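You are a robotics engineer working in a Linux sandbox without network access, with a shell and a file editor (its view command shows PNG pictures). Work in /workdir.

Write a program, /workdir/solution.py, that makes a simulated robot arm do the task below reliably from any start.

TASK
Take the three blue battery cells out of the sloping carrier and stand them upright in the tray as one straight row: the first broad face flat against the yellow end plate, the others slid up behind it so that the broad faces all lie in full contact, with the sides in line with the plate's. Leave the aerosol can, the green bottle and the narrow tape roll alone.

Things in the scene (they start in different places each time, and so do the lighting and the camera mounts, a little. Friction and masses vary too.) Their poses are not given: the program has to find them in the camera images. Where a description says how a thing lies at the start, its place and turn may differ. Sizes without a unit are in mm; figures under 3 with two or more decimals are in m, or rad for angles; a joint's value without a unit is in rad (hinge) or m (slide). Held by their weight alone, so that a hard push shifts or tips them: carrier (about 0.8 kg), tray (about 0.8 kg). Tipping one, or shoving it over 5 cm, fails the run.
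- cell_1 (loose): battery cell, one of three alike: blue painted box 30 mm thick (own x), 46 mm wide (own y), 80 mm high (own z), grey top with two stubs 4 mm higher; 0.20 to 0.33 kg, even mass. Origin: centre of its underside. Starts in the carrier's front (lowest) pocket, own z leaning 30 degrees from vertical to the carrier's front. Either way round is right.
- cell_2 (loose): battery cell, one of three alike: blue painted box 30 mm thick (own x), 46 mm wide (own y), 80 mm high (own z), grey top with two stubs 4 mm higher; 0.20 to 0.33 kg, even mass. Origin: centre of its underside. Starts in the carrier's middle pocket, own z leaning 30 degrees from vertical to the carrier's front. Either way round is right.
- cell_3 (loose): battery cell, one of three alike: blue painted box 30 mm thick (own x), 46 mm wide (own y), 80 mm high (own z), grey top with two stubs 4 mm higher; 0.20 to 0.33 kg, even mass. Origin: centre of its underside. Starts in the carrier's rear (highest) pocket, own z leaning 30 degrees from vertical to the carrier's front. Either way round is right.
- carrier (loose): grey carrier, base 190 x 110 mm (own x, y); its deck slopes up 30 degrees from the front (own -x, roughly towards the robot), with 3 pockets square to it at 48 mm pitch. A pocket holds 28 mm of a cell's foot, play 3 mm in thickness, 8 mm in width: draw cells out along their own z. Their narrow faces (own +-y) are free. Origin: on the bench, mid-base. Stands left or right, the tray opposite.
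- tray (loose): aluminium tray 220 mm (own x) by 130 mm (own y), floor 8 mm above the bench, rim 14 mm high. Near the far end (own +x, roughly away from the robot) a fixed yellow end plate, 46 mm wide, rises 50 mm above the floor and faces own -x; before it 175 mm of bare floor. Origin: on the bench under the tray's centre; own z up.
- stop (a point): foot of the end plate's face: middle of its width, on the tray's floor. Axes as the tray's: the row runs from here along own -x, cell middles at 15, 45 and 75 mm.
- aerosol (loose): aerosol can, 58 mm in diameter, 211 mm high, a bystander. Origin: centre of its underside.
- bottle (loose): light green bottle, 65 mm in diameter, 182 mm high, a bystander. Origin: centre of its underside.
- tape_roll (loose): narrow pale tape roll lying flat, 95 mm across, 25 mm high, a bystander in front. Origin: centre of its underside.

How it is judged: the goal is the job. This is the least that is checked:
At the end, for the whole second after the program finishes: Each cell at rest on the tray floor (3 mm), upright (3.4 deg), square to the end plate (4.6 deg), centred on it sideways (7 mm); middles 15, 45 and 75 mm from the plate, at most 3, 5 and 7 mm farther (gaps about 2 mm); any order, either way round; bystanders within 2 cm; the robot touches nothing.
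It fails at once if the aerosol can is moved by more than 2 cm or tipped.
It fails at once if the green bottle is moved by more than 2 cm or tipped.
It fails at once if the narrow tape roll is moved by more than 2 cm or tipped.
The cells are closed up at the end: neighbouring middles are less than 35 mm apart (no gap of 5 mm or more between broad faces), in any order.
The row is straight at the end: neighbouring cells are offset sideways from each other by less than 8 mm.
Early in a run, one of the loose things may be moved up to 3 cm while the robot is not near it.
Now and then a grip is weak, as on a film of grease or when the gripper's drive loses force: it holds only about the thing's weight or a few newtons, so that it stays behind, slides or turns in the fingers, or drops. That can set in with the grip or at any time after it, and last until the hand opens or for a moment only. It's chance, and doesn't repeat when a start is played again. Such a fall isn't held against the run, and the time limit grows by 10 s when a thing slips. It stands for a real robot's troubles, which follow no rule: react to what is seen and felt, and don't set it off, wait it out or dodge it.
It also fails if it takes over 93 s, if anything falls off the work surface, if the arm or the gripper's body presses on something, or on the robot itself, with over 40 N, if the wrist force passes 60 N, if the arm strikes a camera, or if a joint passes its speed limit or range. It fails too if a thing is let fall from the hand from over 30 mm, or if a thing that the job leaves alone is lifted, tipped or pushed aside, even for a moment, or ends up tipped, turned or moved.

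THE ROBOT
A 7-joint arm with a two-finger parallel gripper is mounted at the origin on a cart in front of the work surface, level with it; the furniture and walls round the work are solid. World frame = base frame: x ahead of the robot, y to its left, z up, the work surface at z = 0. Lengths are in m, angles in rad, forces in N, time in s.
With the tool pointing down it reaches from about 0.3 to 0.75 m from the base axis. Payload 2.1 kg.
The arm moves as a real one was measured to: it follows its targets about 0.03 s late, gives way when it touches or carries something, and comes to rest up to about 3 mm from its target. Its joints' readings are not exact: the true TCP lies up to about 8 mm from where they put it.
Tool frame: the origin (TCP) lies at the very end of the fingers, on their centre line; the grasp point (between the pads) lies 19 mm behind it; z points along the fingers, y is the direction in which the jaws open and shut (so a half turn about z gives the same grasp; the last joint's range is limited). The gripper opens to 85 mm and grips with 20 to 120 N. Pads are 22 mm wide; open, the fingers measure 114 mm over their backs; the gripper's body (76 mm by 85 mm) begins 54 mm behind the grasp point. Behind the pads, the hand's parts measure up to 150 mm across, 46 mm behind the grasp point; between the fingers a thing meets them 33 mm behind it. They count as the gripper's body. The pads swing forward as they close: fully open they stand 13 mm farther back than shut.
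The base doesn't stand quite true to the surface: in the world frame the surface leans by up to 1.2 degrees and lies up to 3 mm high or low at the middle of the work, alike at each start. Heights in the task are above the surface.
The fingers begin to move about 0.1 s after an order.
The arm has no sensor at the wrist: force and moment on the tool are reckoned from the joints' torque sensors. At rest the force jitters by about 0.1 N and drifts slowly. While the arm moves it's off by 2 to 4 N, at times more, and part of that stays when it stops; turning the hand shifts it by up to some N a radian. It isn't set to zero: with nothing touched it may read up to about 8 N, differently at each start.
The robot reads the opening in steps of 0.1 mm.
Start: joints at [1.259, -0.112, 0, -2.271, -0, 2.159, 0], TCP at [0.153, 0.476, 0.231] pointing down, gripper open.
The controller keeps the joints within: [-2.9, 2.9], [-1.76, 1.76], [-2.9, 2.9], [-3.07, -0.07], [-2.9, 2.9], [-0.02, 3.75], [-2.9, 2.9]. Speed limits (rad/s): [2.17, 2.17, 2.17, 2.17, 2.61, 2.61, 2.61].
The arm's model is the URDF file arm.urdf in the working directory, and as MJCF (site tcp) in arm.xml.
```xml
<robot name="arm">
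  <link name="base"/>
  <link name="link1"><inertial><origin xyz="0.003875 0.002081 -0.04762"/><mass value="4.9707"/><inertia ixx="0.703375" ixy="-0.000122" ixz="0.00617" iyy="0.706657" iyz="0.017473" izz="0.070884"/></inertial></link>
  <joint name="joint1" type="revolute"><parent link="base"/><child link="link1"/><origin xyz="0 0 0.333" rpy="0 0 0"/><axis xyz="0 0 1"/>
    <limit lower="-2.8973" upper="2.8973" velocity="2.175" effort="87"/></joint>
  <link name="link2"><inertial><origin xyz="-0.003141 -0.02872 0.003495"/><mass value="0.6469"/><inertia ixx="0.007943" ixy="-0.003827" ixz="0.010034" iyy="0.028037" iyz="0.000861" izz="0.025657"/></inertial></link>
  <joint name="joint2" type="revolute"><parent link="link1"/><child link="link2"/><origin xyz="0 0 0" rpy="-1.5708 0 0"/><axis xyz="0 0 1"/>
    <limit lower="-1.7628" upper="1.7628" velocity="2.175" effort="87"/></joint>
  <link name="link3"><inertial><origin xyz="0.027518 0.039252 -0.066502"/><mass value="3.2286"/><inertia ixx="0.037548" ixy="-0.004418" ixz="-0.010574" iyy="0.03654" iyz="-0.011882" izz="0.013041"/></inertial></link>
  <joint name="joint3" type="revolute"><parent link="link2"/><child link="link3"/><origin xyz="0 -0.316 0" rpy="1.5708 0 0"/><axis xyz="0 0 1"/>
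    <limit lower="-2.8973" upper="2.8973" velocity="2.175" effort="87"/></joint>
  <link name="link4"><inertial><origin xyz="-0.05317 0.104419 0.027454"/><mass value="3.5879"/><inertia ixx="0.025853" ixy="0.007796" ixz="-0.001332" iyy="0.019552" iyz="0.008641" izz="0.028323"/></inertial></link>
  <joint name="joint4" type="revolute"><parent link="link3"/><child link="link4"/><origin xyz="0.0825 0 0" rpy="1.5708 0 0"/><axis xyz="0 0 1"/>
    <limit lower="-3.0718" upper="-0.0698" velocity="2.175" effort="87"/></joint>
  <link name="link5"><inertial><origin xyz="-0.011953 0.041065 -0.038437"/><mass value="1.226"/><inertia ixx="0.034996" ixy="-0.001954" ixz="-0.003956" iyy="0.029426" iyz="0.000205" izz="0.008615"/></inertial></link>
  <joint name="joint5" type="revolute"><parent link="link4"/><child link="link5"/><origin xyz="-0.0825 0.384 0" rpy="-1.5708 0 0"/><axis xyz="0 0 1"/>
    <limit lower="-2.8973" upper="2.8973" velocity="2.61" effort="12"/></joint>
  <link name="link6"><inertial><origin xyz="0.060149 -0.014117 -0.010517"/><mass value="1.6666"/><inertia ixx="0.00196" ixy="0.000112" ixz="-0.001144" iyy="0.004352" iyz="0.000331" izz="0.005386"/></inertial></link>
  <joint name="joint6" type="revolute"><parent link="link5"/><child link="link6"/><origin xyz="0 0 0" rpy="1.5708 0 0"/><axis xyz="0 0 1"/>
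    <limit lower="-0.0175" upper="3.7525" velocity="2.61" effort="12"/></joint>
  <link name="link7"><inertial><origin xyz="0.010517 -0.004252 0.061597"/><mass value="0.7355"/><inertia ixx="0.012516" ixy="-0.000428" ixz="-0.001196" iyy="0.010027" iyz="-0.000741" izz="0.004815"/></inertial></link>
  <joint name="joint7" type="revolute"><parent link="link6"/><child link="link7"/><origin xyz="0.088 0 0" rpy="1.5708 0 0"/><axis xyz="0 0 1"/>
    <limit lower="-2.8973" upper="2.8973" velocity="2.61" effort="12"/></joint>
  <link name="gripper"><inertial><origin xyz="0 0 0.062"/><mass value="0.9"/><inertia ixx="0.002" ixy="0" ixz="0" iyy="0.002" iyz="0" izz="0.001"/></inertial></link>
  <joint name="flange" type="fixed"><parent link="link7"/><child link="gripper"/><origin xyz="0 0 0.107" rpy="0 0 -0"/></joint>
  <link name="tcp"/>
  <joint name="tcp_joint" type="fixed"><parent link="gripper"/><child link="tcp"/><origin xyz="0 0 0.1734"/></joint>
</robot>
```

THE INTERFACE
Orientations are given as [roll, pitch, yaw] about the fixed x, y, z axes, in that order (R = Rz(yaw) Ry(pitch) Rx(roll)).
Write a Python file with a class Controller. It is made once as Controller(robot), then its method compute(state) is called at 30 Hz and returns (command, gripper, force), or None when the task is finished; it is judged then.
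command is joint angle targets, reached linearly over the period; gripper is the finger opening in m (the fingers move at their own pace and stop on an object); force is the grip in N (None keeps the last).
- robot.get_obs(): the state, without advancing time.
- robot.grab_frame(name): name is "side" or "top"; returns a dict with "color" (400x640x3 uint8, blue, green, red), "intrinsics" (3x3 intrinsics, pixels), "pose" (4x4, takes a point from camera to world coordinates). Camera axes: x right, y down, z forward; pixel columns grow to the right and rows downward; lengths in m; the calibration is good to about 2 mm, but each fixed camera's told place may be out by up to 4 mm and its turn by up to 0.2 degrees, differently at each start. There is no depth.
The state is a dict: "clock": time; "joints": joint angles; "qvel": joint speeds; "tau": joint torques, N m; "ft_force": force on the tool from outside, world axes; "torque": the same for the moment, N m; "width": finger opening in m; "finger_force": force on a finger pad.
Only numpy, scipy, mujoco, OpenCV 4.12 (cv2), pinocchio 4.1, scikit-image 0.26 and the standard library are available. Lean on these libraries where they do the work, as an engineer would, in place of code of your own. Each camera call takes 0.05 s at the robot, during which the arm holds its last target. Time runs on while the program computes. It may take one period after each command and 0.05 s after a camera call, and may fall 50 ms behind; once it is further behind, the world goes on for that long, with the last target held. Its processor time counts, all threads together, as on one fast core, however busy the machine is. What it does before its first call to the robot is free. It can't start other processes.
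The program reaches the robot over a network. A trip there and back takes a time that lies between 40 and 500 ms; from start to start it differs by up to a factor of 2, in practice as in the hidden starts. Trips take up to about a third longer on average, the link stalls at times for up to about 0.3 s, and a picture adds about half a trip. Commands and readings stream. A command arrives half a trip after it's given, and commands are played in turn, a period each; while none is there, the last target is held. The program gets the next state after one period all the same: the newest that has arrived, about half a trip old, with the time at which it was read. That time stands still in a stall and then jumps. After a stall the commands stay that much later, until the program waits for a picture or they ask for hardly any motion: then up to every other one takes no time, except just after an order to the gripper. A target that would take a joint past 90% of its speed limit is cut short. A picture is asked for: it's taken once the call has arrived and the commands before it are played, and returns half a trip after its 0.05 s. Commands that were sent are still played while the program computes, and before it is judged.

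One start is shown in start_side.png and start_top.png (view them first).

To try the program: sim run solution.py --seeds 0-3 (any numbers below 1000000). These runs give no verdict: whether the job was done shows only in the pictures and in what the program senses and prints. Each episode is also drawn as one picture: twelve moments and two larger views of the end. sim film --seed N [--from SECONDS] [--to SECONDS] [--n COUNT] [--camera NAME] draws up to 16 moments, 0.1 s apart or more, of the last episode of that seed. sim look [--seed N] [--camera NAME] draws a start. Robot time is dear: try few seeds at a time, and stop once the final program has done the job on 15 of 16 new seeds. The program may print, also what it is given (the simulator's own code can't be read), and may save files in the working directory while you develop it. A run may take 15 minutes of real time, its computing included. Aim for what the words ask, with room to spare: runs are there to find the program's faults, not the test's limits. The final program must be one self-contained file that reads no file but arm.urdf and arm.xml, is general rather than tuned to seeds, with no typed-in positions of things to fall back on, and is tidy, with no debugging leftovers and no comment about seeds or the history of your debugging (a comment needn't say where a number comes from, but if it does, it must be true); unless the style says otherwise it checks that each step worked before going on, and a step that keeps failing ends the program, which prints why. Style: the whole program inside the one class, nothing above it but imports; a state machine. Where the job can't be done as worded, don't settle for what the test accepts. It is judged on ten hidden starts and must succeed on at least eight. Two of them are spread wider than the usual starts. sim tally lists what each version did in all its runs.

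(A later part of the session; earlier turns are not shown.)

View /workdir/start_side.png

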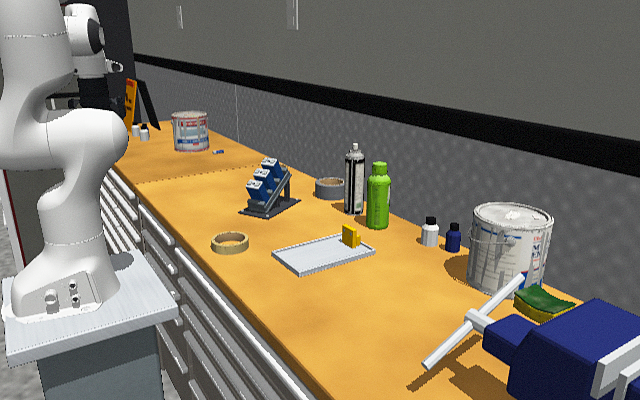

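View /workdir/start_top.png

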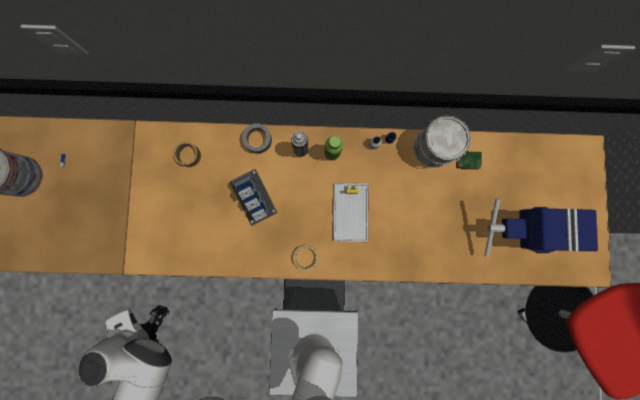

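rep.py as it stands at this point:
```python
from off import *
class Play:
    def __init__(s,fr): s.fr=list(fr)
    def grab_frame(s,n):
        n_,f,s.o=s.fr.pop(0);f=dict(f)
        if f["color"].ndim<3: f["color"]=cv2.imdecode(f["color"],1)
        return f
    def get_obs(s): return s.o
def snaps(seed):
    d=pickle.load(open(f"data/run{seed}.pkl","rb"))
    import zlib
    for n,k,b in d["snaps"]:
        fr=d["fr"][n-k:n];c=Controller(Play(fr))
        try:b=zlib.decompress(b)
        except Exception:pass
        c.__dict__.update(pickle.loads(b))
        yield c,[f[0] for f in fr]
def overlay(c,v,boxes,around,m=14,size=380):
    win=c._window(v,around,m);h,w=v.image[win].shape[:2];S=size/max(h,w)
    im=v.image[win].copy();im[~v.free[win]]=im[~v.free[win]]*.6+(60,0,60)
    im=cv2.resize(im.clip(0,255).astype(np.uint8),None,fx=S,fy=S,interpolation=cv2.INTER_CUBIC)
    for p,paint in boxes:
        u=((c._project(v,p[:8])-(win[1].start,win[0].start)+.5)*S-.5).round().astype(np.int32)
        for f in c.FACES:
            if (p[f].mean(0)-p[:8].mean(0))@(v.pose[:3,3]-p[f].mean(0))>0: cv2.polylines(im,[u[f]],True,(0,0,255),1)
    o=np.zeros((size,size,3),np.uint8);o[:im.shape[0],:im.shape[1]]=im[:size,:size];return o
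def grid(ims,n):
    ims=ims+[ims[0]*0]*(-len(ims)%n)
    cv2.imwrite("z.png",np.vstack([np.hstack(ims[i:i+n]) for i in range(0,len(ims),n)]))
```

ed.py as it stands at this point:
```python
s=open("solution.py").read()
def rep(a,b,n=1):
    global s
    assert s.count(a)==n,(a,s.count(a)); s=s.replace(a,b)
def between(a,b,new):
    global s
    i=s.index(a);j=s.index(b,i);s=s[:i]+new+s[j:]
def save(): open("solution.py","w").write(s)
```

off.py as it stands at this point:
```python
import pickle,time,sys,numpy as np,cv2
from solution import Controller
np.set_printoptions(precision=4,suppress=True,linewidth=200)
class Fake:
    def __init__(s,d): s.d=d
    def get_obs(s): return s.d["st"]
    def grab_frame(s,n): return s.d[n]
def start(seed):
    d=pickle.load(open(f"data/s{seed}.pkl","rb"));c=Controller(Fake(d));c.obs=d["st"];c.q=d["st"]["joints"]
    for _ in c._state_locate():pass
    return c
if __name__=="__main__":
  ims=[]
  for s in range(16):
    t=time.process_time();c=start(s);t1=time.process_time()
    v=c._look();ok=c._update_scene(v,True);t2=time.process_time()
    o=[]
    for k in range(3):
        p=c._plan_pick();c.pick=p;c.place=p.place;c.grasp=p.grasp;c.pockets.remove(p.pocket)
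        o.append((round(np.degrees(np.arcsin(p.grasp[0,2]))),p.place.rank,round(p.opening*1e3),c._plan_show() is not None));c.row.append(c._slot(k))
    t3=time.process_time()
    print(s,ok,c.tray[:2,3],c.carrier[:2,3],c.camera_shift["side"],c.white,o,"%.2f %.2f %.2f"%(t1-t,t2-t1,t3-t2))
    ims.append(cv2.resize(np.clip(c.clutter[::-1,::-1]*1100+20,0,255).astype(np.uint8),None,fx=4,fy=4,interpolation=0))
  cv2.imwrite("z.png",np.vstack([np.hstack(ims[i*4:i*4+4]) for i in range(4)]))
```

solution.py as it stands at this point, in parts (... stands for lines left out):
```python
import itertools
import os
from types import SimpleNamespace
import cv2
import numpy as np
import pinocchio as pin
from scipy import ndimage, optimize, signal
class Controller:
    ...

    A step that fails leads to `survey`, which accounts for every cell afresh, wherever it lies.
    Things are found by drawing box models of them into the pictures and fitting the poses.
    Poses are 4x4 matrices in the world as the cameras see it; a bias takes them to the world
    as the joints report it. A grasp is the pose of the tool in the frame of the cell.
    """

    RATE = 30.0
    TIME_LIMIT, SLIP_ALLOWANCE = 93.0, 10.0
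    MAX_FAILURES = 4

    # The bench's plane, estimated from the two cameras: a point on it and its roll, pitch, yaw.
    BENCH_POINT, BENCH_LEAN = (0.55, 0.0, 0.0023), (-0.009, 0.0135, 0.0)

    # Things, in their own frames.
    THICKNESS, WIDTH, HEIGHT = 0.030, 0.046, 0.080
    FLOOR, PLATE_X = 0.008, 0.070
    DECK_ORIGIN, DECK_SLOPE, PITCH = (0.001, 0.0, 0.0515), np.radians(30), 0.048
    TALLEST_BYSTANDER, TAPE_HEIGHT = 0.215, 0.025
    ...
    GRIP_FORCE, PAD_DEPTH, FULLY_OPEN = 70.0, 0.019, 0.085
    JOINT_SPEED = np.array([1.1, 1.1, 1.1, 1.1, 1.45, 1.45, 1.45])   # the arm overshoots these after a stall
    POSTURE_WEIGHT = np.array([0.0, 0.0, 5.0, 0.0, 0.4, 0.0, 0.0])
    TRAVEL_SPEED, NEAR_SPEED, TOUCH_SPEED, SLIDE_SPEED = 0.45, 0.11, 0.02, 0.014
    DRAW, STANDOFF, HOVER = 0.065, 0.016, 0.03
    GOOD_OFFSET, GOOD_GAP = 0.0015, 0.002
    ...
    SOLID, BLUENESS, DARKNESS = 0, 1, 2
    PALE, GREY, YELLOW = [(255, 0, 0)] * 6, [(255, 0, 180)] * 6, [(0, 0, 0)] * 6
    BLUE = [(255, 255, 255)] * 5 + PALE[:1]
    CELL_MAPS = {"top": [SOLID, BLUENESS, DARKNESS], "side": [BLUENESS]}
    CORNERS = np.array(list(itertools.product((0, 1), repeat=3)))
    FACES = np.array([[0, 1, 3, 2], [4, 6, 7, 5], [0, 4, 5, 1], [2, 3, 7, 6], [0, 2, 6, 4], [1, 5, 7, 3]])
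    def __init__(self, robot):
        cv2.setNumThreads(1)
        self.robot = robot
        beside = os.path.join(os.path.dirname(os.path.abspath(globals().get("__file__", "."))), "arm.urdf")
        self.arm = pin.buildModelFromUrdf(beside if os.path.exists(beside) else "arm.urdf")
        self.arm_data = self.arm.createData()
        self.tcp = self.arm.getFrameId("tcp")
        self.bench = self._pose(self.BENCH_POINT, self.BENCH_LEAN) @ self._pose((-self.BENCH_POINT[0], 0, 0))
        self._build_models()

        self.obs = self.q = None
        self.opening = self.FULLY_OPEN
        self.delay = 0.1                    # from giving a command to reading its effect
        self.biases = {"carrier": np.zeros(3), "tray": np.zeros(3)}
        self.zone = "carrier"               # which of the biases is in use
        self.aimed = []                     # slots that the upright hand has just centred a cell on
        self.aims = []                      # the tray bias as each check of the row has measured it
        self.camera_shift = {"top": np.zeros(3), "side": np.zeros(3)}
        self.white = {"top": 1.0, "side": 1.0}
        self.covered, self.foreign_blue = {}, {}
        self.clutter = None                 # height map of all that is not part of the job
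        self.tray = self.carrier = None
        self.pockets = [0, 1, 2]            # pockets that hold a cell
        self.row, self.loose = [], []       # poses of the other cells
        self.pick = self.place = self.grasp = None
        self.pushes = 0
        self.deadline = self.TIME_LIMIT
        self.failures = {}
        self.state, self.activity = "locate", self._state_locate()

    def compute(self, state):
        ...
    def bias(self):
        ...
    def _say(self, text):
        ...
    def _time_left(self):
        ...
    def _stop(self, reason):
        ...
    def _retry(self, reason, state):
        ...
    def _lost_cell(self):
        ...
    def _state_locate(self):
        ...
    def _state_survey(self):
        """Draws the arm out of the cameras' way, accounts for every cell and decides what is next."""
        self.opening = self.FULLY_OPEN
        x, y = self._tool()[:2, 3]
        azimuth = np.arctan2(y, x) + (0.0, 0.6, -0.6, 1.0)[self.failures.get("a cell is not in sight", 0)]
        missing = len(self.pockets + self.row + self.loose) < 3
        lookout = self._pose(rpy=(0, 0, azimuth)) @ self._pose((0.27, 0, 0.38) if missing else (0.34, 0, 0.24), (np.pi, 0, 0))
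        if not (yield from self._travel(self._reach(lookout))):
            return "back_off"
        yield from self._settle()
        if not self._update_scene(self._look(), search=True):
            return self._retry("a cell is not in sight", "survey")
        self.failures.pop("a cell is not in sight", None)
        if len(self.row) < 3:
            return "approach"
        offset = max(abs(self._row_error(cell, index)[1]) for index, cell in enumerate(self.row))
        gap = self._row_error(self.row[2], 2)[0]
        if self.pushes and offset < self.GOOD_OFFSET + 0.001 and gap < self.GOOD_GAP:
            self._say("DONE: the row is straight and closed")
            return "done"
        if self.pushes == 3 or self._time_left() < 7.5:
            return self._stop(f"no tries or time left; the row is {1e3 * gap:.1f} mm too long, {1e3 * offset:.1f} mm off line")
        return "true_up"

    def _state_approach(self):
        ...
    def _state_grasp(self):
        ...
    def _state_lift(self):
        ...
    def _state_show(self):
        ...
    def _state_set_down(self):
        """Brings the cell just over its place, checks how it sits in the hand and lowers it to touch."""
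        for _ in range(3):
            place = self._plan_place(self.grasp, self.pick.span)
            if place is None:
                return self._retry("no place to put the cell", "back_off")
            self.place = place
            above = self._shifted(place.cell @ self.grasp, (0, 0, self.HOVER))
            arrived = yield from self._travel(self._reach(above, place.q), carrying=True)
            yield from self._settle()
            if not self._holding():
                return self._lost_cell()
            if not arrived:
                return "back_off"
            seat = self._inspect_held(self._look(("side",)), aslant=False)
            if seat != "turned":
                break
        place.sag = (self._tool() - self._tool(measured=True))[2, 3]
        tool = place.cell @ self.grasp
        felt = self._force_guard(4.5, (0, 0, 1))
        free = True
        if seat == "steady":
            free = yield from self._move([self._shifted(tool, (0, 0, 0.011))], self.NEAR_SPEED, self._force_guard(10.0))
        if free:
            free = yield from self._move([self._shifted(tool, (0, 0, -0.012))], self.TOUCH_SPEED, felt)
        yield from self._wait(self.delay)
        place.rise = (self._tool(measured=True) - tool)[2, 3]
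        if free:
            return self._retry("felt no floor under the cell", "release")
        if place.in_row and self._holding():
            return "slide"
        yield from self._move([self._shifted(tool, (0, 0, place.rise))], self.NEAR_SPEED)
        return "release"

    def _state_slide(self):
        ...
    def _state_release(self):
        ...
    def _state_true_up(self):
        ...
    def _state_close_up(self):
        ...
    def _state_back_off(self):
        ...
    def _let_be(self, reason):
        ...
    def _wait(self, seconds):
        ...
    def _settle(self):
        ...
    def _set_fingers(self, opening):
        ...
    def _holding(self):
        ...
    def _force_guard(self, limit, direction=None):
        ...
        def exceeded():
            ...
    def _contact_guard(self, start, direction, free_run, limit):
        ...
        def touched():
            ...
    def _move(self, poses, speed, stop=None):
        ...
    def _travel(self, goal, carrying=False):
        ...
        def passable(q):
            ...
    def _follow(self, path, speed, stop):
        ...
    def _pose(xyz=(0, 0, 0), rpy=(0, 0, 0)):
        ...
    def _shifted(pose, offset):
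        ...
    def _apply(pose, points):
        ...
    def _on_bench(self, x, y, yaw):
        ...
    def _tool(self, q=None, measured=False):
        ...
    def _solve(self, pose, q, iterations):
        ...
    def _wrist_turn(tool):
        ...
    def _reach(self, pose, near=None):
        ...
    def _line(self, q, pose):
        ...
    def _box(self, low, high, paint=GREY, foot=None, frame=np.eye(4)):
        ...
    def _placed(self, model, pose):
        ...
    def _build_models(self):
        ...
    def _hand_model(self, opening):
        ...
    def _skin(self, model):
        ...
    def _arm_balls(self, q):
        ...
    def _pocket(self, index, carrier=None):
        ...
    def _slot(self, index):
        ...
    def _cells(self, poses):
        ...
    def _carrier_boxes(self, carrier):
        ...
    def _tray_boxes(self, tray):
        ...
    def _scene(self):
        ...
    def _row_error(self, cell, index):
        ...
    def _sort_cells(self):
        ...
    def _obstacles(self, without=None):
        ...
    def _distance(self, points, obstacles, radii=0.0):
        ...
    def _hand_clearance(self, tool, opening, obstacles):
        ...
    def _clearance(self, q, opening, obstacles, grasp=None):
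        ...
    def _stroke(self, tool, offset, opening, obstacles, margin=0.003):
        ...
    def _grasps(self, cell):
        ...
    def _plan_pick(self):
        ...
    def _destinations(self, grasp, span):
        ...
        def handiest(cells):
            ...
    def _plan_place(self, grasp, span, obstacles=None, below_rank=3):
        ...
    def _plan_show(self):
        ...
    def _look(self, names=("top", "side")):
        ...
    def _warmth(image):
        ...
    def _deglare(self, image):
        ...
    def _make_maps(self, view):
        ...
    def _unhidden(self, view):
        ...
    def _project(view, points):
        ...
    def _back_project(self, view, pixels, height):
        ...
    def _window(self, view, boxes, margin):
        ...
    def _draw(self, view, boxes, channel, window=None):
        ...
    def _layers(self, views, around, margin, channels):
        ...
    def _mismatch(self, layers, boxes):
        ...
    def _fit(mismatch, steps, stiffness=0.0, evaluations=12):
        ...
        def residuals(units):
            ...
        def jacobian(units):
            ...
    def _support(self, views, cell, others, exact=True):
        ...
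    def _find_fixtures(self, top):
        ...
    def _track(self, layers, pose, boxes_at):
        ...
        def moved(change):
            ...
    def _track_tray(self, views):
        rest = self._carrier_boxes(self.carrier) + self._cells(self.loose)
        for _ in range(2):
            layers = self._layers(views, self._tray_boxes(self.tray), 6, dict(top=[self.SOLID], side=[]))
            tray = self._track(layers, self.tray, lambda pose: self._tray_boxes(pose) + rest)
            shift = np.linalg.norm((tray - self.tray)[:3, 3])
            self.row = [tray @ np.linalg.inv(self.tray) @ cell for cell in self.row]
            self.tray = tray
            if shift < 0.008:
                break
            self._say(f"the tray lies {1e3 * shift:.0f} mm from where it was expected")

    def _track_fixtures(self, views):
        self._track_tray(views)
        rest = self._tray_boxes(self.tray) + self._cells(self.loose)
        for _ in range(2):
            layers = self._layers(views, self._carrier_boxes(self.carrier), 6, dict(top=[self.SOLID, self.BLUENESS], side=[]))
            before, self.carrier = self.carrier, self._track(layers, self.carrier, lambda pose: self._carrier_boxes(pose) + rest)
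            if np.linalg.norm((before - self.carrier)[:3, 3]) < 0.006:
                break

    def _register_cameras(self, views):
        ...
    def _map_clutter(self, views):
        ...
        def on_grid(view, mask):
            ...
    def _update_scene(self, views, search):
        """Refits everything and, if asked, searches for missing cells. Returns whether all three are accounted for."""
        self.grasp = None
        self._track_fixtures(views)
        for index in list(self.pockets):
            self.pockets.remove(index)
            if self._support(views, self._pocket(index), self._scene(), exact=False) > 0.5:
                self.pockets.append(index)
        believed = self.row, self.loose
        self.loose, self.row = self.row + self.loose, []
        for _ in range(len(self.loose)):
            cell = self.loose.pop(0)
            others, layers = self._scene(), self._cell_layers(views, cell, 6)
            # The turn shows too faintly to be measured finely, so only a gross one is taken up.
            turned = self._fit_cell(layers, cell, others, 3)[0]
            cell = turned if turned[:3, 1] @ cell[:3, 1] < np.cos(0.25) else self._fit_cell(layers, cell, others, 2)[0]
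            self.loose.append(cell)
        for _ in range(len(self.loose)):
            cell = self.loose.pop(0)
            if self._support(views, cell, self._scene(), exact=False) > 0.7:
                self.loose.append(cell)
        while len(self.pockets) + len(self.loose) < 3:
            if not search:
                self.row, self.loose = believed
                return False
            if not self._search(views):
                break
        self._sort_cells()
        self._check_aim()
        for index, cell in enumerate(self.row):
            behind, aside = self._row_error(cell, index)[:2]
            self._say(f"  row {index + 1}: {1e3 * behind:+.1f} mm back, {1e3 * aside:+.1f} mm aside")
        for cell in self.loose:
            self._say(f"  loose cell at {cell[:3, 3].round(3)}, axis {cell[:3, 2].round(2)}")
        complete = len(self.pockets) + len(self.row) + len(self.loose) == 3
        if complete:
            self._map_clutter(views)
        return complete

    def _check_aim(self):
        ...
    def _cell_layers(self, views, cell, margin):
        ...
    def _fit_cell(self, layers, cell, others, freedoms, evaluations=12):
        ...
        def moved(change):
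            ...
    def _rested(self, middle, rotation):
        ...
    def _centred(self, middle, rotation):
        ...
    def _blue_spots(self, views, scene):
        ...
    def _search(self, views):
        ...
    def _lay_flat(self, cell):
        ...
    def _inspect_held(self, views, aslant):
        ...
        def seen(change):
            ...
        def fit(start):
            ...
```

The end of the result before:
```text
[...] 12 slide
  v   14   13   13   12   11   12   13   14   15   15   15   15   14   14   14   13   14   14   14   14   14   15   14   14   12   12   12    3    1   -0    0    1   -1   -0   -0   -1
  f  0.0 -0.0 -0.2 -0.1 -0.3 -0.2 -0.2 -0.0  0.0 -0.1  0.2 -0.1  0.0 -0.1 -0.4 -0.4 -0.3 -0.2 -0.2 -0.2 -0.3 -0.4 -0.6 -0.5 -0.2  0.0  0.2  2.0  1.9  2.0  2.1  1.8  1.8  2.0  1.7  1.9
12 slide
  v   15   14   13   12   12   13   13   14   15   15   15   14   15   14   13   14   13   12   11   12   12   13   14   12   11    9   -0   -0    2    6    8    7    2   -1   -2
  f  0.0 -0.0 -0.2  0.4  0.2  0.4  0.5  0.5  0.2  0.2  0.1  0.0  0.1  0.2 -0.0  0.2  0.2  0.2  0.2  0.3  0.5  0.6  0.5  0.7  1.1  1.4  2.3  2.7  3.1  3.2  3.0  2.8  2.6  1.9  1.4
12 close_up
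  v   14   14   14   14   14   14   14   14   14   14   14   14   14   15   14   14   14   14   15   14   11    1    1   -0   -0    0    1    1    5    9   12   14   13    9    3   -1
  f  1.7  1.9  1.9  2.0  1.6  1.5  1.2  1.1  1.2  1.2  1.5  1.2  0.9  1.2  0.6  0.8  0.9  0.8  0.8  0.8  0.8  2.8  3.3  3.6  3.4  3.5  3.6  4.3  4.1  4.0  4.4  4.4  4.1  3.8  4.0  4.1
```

```bash
cd /workdir; cat > zz.py <<'E'
from rep import *
ims=[]
for seed in map(int,sys.argv[1:]):
    c,n=list(snaps(seed))[-1]
    v=c._look(n);c._say=lambda t:print(t);c._update_scene(v,True)
    ar=c._cells(c.row)+c._placed(c.tray_model[1:2],c.tray)
    for w in v:
        ims.append(overlay(c,w,[],ar,8,400))
    ims.append(overlay(c,v[1],[b for b in ar if b[1] is not c.PALE],ar,8,400))
grid(ims,3)
E
OMP_NUM_THREADS=1 python zz.py 12 13 9
```

View /workdir/z.png

```text
  row 1: +2.8 mm back, +0.7 mm aside
  row 2: +3.9 mm back, -0.2 mm aside
  row 3: +0.8 mm back, +0.1 mm aside
  row 1: +0.9 mm back, +2.3 mm aside
  row 2: +0.4 mm back, -0.7 mm aside
  row 3: -0.8 mm back, -1.1 mm aside
  row 1: +2.4 mm back, +2.0 mm aside
  row 2: +1.0 mm back, +0.5 mm aside
  row 3: +1.2 mm back, +0.8 mm aside
```

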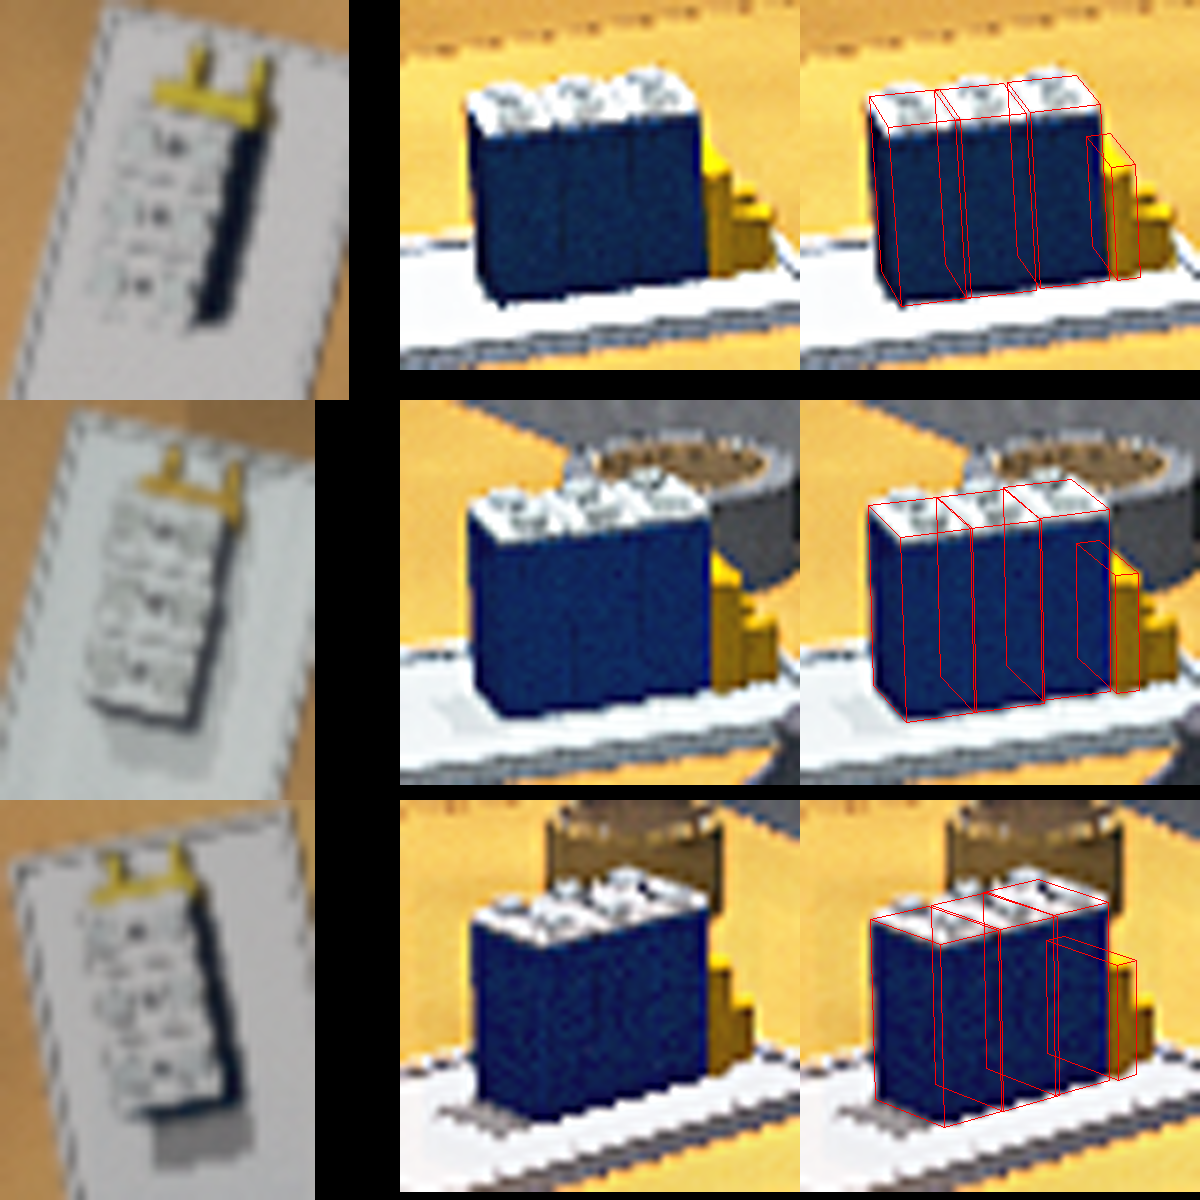

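```bash
cd /workdir; cat > e.py <<'E'
import ed
from ed import *
rep('''        self.delay = 0.1                    # from giving a command to reading its effect
''','')
ed.s=ed.s.replace("self.delay","self.DELAY")
rep('''    RATE = 30.0
''','''    RATE = 30.0
    DELAY = 0.1   # from giving a command to reading its effect
''')
save()
E
python e.py; awk 'length>120{print FILENAME":"NR": "length": "$0}' solution.py; python - <<'E'
import re
s=open("/workdir/solution.py").read()
for n in set(re.findall(r"def (\w+)",s))|set(re.findall(r"\b[A-Z_]{3,}\b",s))|set(re.findall(r"self\.(\w+)",s))|set(re.findall(r"(?:place|pick|view)\.(\w+)",s)):
    if len(re.findall(r"\b%s\b"%n,s))<2 and not n.startswith("_state"):print(n)
E
grep -n "#" solution.py
```

```text
solution.py:147: 126:         lookout = self._pose(rpy=(0, 0, azimuth)) @ self._pose((0.27, 0, 0.38) if missing else (0.34, 0, 0.24), (np.pi, 0, 0))
solution.py:162: 127:             return self._stop(f"no tries or time left; the row is {1e3 * gap:.1f} mm too long, {1e3 * offset:.1f} mm off line")
solution.py:209: 128:         if not (yield from self._move([start, self._shifted(start, self.pick.lift)], self.NEAR_SPEED, self._force_guard(20.0))):
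solution.py:313: 124:             self.row[index] = self._shifted(self.row[index], -self.tray[:3, 1] * self._row_error(self.row[index], index)[1])
solution.py:407: 121:             speed = (self._tool(self.obs["joints"] + 0.01 * np.array(self.obs["qvel"])) - tool)[:3, 3] @ direction / 0.01
solution.py:524: 131:             near = np.array([np.arctan2(pose[1, 3], pose[0, 3]), 0.1, 0, -2.2, 0, 2.3, np.clip(self._wrist_turn(pose), -2.6, 2.6)])
solution.py:707: 127:                 cost = abs(degrees) + 2 * max(slant - 45, 0) + 12 * shallow + 60 * across - 14 * np.cos(self._wrist_turn(tool))
solution.py:753: 134:             for cell in handiest([self._slot(count) @ self._pose((-self.STANDOFF - gap, 0, 0), (0, 0, turn)) for turn in (0, np.pi)]):
solution.py:935: 121:             without, drawn = (self._draw(view, scene, self.BLUENESS, window)[free] for scene in (others, others + boxes))
solution.py:952: 127:         solid, dark = (cv2.remap(top.maps[channel], pixels, None, cv2.INTER_LINEAR) for channel in (self.SOLID, self.DARKNESS))
solution.py:974: 125:         change, _ = self._fit(lambda change: self._mismatch(layers, boxes_at(moved(change))), (0.001, 0.001, 0.01), 0.05, 20)
solution.py:993: 126:             layers = self._layers(views, self._carrier_boxes(self.carrier), 6, dict(top=[self.SOLID, self.BLUENESS], side=[]))
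solution.py:994: 129:             before, self.carrier = self.carrier, self._track(layers, self.carrier, lambda pose: self._carrier_boxes(pose) + rest)
solution.py:1011: 122:         change, _ = self._fit(lambda d: self._mismatch(layers, self._placed(scene, self._pose(d @ axes))), (0.001, 0.001))
solution.py:1034: 123:         from_above, from_side = cv2.dilate(self.covered["top"], None), cv2.dilate(self.covered["side"], None, iterations=2)
solution.py:1133: 126:         return [spot for _, spot in sorted(spots, key=lambda item: -item[0]) if spot[0] > 0.25 and np.hypot(*spot[:2]) < 0.85]
solution.py:1154: 125:             twins = [cell[:3, :3] @ pin.rpy.rpyToMatrix(roll, 0.0, yaw) for roll in (0.0, np.pi) for yaw in (0.0, np.pi / 2)]
solution.py:1196: 124:             change, cost = self._fit(lambda d: self._mismatch(layers, others + self._cells([seen(start + d)])), steps, 0.08)
STOPPED
INTER_AREA
LUT
__init__
MORPH_OPEN
compute
LOCAL_WORLD_ALIGNED
INTER_LINEAR
DONE
29:    DELAY = 0.1   # from giving a command to reading its effect
33:    # The bench's plane, estimated from the two cameras: a point on it and its roll, pitch, yaw.
36:    # Things, in their own frames.
42:    # Hand and arm.
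44:    JOINT_SPEED = np.array([1.1, 1.1, 1.1, 1.1, 1.45, 1.45, 1.45])   # the arm overshoots these after a stall
50:    # Paints give the values in the three maps of a box's faces -x, +x, -y, +y, -z, +z.
71:        self.zone = "carrier"               # which of the biases is in use
72:        self.aimed = []                     # slots that the upright hand has just centred a cell on
73:        self.aims = []                      # the tray bias as each check of the row has measured it
77:        self.clutter = None                 # height map of all that is not part of the job
79:        self.pockets = [0, 1, 2]            # pockets that hold a cell
80:        self.row, self.loose = [], []       # poses of the other cells
127:    # ------------------------------------------------------------------ states
360:    # ------------------------------------------------------------------ motion and touch
440:            # The shoulder takes up the sag or hump that the tool makes between the two sets of angles.
472:    # ------------------------------------------------------------------ kinematics
539:    # ------------------------------------------------------------------ models
643:    # ------------------------------------------------------------------ planning
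798:    # ------------------------------------------------------------------ pictures
835:        # Orange cancels blue in a pixel on an edge, so there its share of blue is found between its neighbours.
939:                # From above, upright faces are slivers too thin to show colour, but they show dark.
946:    # ------------------------------------------------------------------ finding things
1012:        # Neither camera is the better one, so the level part of their disagreement is split evenly.
1036:        # Of the things that look thin from above, none is higher than the tape roll.
1055:            # The turn shows too faintly to be measured finely, so only a gross one is taken up.
1213:            # A small turn is within the noise of the fit: keep the cell's lower part where it is seen.
```

```bash
cd /workdir; cat > e.py <<'E'
from ed import *
rep('''        missing = len(self.pockets + self.row + self.loose) < 3
        lookout = self._pose(rpy=(0, 0, azimuth)) @ self._pose((0.27, 0, 0.38) if missing else (0.34, 0, 0.24), (np.pi, 0, 0))
''','''        radius, height = (0.27, 0.38) if len(self.pockets + self.row + self.loose) < 3 else (0.34, 0.24)
        lookout = self._pose(rpy=(0, 0, azimuth)) @ self._pose((radius, 0, height), (np.pi, 0, 0))
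''')
rep('''f"no tries or time left; the row is {1e3 * gap:.1f} mm too long, {1e3 * offset:.1f} mm off line")''',
'''f"no tries or time left; the row is {1e3 * gap:.1f} mm too long, "
                              f"{1e3 * offset:.1f} mm off line")''')
rep('''        if not (yield from self._move([start, self._shifted(start, self.pick.lift)], self.NEAR_SPEED, self._force_guard(20.0))):
''','''        end = self._shifted(start, self.pick.lift)
        if not (yield from self._move([start, end], self.NEAR_SPEED, self._force_guard(20.0))):
''')
rep('''            self.row[index] = self._shifted(self.row[index], -self.tray[:3, 1] * self._row_error(self.row[index], index)[1])
''','''            aside = self._row_error(self.row[index], index)[1]
            self.row[index] = self._shifted(self.row[index], -self.tray[:3, 1] * aside)
''')
rep('''            speed = (self._tool(self.obs["joints"] + 0.01 * np.array(self.obs["qvel"])) - tool)[:3, 3] @ direction / 0.01
''','''            shortly = self._tool(self.obs["joints"] + 0.01 * np.array(self.obs["qvel"]))
            speed = (shortly - tool)[:3, 3] @ direction / 0.01
''')
rep('''            near = np.array([np.arctan2(pose[1, 3], pose[0, 3]), 0.1, 0, -2.2, 0, 2.3, np.clip(self._wrist_turn(pose), -2.6, 2.6)])
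''','''            wrist = np.clip(self._wrist_turn(pose), -2.6, 2.6)
            near = np.array([np.arctan2(pose[1, 3], pose[0, 3]), 0.1, 0, -2.2, 0, 2.3, wrist])
''')
rep('''                cost = abs(degrees) + 2 * max(slant - 45, 0) + 12 * shallow + 60 * across - 14 * np.cos(self._wrist_turn(tool))
''','''                cost = (abs(degrees) + 2 * max(slant - 45, 0) + 12 * shallow + 60 * across
                        - 14 * np.cos(self._wrist_turn(tool)))
''')
rep('''            for cell in handiest([self._slot(count) @ self._pose((-self.STANDOFF - gap, 0, 0), (0, 0, turn)) for turn in (0, np.pi)]):
''','''            spot = self._slot(count) @ self._pose((-self.STANDOFF - gap, 0, 0))
            for cell in handiest([spot @ self._pose(rpy=(0, 0, turn)) for turn in (0, np.pi)]):
''')
rep('''            without, drawn = (self._draw(view, scene, self.BLUENESS, window)[free] for scene in (others, others + boxes))
''','''            without = self._draw(view, others, self.BLUENESS, window)[free]
            drawn = self._draw(view, others + boxes, self.BLUENESS, window)[free]
''')
rep('''        solid, dark = (cv2.remap(top.maps[channel], pixels, None, cv2.INTER_LINEAR) for channel in (self.SOLID, self.DARKNESS))
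''','''        solid, _, dark = (cv2.remap(values, pixels, None, cv2.INTER_LINEAR) for values in top.maps)
''')
rep('''boxes_at(moved(change))), (0.001, 0.001, 0.01), 0.05, 20)''','''boxes_at(moved(change))),
                              (0.001, 0.001, 0.01), 0.05, 20)''')
rep('''        for _ in range(2):
            layers = self._layers(views, self._carrier_boxes(self.carrier), 6, dict(top=[self.SOLID, self.BLUENESS], side=[]))
            before, self.carrier = self.carrier, self._track(layers, self.carrier, lambda pose: self._carrier_boxes(pose) + rest)
''','''        for _ in range(2):
            before = self.carrier
            layers = self._layers(views, self._carrier_boxes(before), 6, dict(top=[self.SOLID, self.BLUENESS], side=[]))
            self.carrier = self._track(layers, before, lambda pose: self._carrier_boxes(pose) + rest)
''')
rep('''self._pose(d @ axes))), (0.001, 0.001))''','''self._pose(d @ axes))),
                              (0.001, 0.001))''')
rep('''        from_above, from_side = cv2.dilate(self.covered["top"], None), cv2.dilate(self.covered["side"], None, iterations=2)
''','''        from_above = cv2.dilate(self.covered["top"], None)
        from_side = cv2.dilate(self.covered["side"], None, iterations=2)
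''')
rep('''        return [spot for _, spot in sorted(spots, key=lambda item: -item[0]) if spot[0]''','''        spots.sort(key=lambda item: -item[0])
        return [spot for _, spot in spots if spot[0]''')
rep('''rpyToMatrix(roll, 0.0, yaw) for roll in''','''rpyToMatrix(roll, 0.0, yaw)
                     for roll in''')
rep('''self._cells([seen(start + d)])), steps, 0.08)''','''self._cells([seen(start + d)])),
                                     steps, 0.08)''')
rep('''"""Refits everything and, if asked, searches for missing cells. Returns whether all three are accounted for."""''','''"""Refits everything and, if asked, searches for missing cells. Returns whether all three are found."""''')
save()
E
python e.py; awk 'length>120' solution.py; OMP_NUM_THREADS=1 python ideal.py 0 100 | grep -c " done "; OMP_NUM_THREADS=1 python off.py | cut -c1-60 | head -4; md5sum solution.py; sim run solution.py --seeds 100-103 | tee final1.txt
```

```text
100
0 True [ 0.6188 -0.1948] [0.5475 0.1905] [ 0.0016 -0.001   0
1 True [0.5939 0.1712] [ 0.4498 -0.1596] [-0.0032  0.0019  0
2 True [ 0.5407 -0.1647] [0.5368 0.2709] [ 0.002  -0.0011 -0
3 True [0.5803 0.2428] [ 0.4689 -0.1201] [ 0.0004 -0.0002  0
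2668ba38bdb9a9c7a3e39d9bd70ae109  solution.py
seed 100: ran (55.43 s, 1.85 s of it while the program computed)
  peaks (forces smoothed over 0.04 s; joint_speed as a share of its limit): {'wrist_N': 9.8, 'joint_speed': 0.66}
  printed:
      8.4 s  the tray lies 23 mm from where it was expected
     13.1 s  cell 1 slid up, contact felt at -0.5 mm
     17.1 s    row 1: +1.8 mm back, +0.7 mm aside
     28.2 s  cell 2 slid up, contact felt at +3.8 mm
     31.8 s    row 1: +1.9 mm back, +0.8 mm aside
     31.8 s    row 2: +1.9 mm back, -1.2 mm aside
     43.1 s  cell 3 slid up, contact felt at +2.2 mm
     46.2 s    row 1: +1.8 mm back, +0.9 mm aside
     46.2 s    row 2: +2.6 mm back, -0.5 mm aside
     46.2 s    row 3: +2.5 mm back, -0.1 mm aside
     53.8 s    row 1: +1.6 mm back, +0.6 mm aside
     53.8 s    row 2: +2.4 mm back, -0.4 mm aside
     53.8 s    row 3: +0.8 mm back, -0.3 mm aside
     53.8 s  DONE: the row is straight and closed
seed 101: ran (59.91 s, 1.97 s of it while the program computed)
  peaks (forces smoothed over 0.04 s; joint_speed as a share of its limit): {'wrist_N': 10.7, 'joint_speed': 0.59}
  printed:
      9.5 s  the tray lies 24 mm from where it was expected
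     13.7 s  cell 1 slid up, contact felt at +0.1 mm
     18.2 s    row 1: +4.6 mm back, -6.6 mm aside
     28.7 s  cell 2 slid up, contact felt at +1.0 mm
     32.4 s    row 1: +0.4 mm back, -7.6 mm aside
     32.4 s    row 2: -0.9 mm back, +1.2 mm aside
     41.7 s  cell 3 slid up, contact felt at +1.2 mm
     44.6 s    row 1: +0.1 mm back, -7.3 mm aside
     44.6 s    row 2: -1.1 mm back, +2.9 mm aside
     44.6 s    row 3: -1.5 mm back, +2.2 mm aside
     47.5 s  cell 1 pinched at 45.1 mm
     48.9 s  cell 2 pinched at 45.1 mm
     50.5 s  cell 3 pinched at 45.1 mm
     58.4 s    row 1: +0.0 mm back, +1.7 mm aside
     58.4 s    row 2: -0.4 mm back, +0.7 mm aside
     58.4 s    row 3: -1.9 mm back, +0.1 mm aside
     58.4 s  DONE: the row is straight and closed
seed 102: ran (59.6 s, 2.23 s of it while the program computed)
  peaks (forces smoothed over 0.04 s; joint_speed as a share of its limit): {'wrist_N': 10.44, 'joint_speed': 0.61}
  printed:
      2.6 s  the tray lies 23 mm from where it was expected
     12.9 s  cell 1 slid up, contact felt at +0.3 mm
     16.9 s    row 1: +3.6 mm back, -1.9 mm aside
     18.5 s  fingers at 45.9 mm, 13 N
     19.7 s  no firm grip on the cell
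     21.7 s    row 1: +3.7 mm back, -1.8 mm aside
     23.9 s    row 1: +3.7 mm back, -1.8 mm aside
     34.7 s  cell 2 slid up, contact felt at -0.1 mm
     38.2 s    row 1: +1.2 mm back, -1.4 mm aside
     38.2 s    row 2: +2.0 mm back, +0.6 mm aside
     48.5 s  cell 3 slid up, contact felt at -0.4 mm
     51.4 s    row 1: +1.1 mm back, -1.5 mm aside
     51.4 s    row 2: +1.8 mm back, +1.0 mm aside
     51.4 s    row 3: +1.8 mm back, -0.1 mm aside
     58.0 s    row 1: +0.3 mm back, -1.4 mm aside
     58.0 s    row 2: +1.1 mm back, +0.9 mm aside
     58.0 s    row 3: -0.1 mm back, -0.2 mm aside
     58.0 s  DONE: the row is straight and closed
seed 103: ran (64.29 s, 1.72 s of it while the program computed)
  peaks (forces smoothed over 0.04 s; joint_speed as a share of its limit): {'wrist_N': 10.43, 'joint_speed': 0.61}
  printed:
      3.6 s  the tray lies 17 mm from where it was expected
     13.1 s  cell 1 slid up, contact felt at -4.1 mm
     16.5 s    row 1: +1.8 mm back, +5.4 mm aside
     30.3 s  cell 2 slid up, contact felt at +0.7 mm
     33.4 s    row 1: +2.8 mm back, +5.0 mm aside
     33.4 s    row 2: +1.7 mm back, -0.4 mm aside
     45.5 s  cell 3 slid up, contact felt at -0.8 mm
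     48.2 s    row 1: +2.6 mm back, +4.5 mm aside
     48.2 s    row 2: +2.0 mm back, -1.4 mm aside
     48.2 s    row 3: +1.7 mm back, +0.1 mm aside
     51.1 s  cell 1 pinched at 45.1 mm
     62.8 s    row 1: +2.1 mm back, +0.5 mm aside
     62.8 s    row 2: +3.0 mm back, -0.7 mm aside
     62.8 s    row 3: +0.6 mm back, -0.9 mm aside
     62.8 s  DONE: the row is straight and closed
seed 100 drawn, picture: /workdir/pics/film_84_100.png
seed 101 drawn, picture: /workdir/pics/film_84_101.png
seed 102 drawn, picture: /workdir/pics/film_84_102.png
seed 103 drawn, picture: /workdir/pics/film_84_103.png
4 run
```

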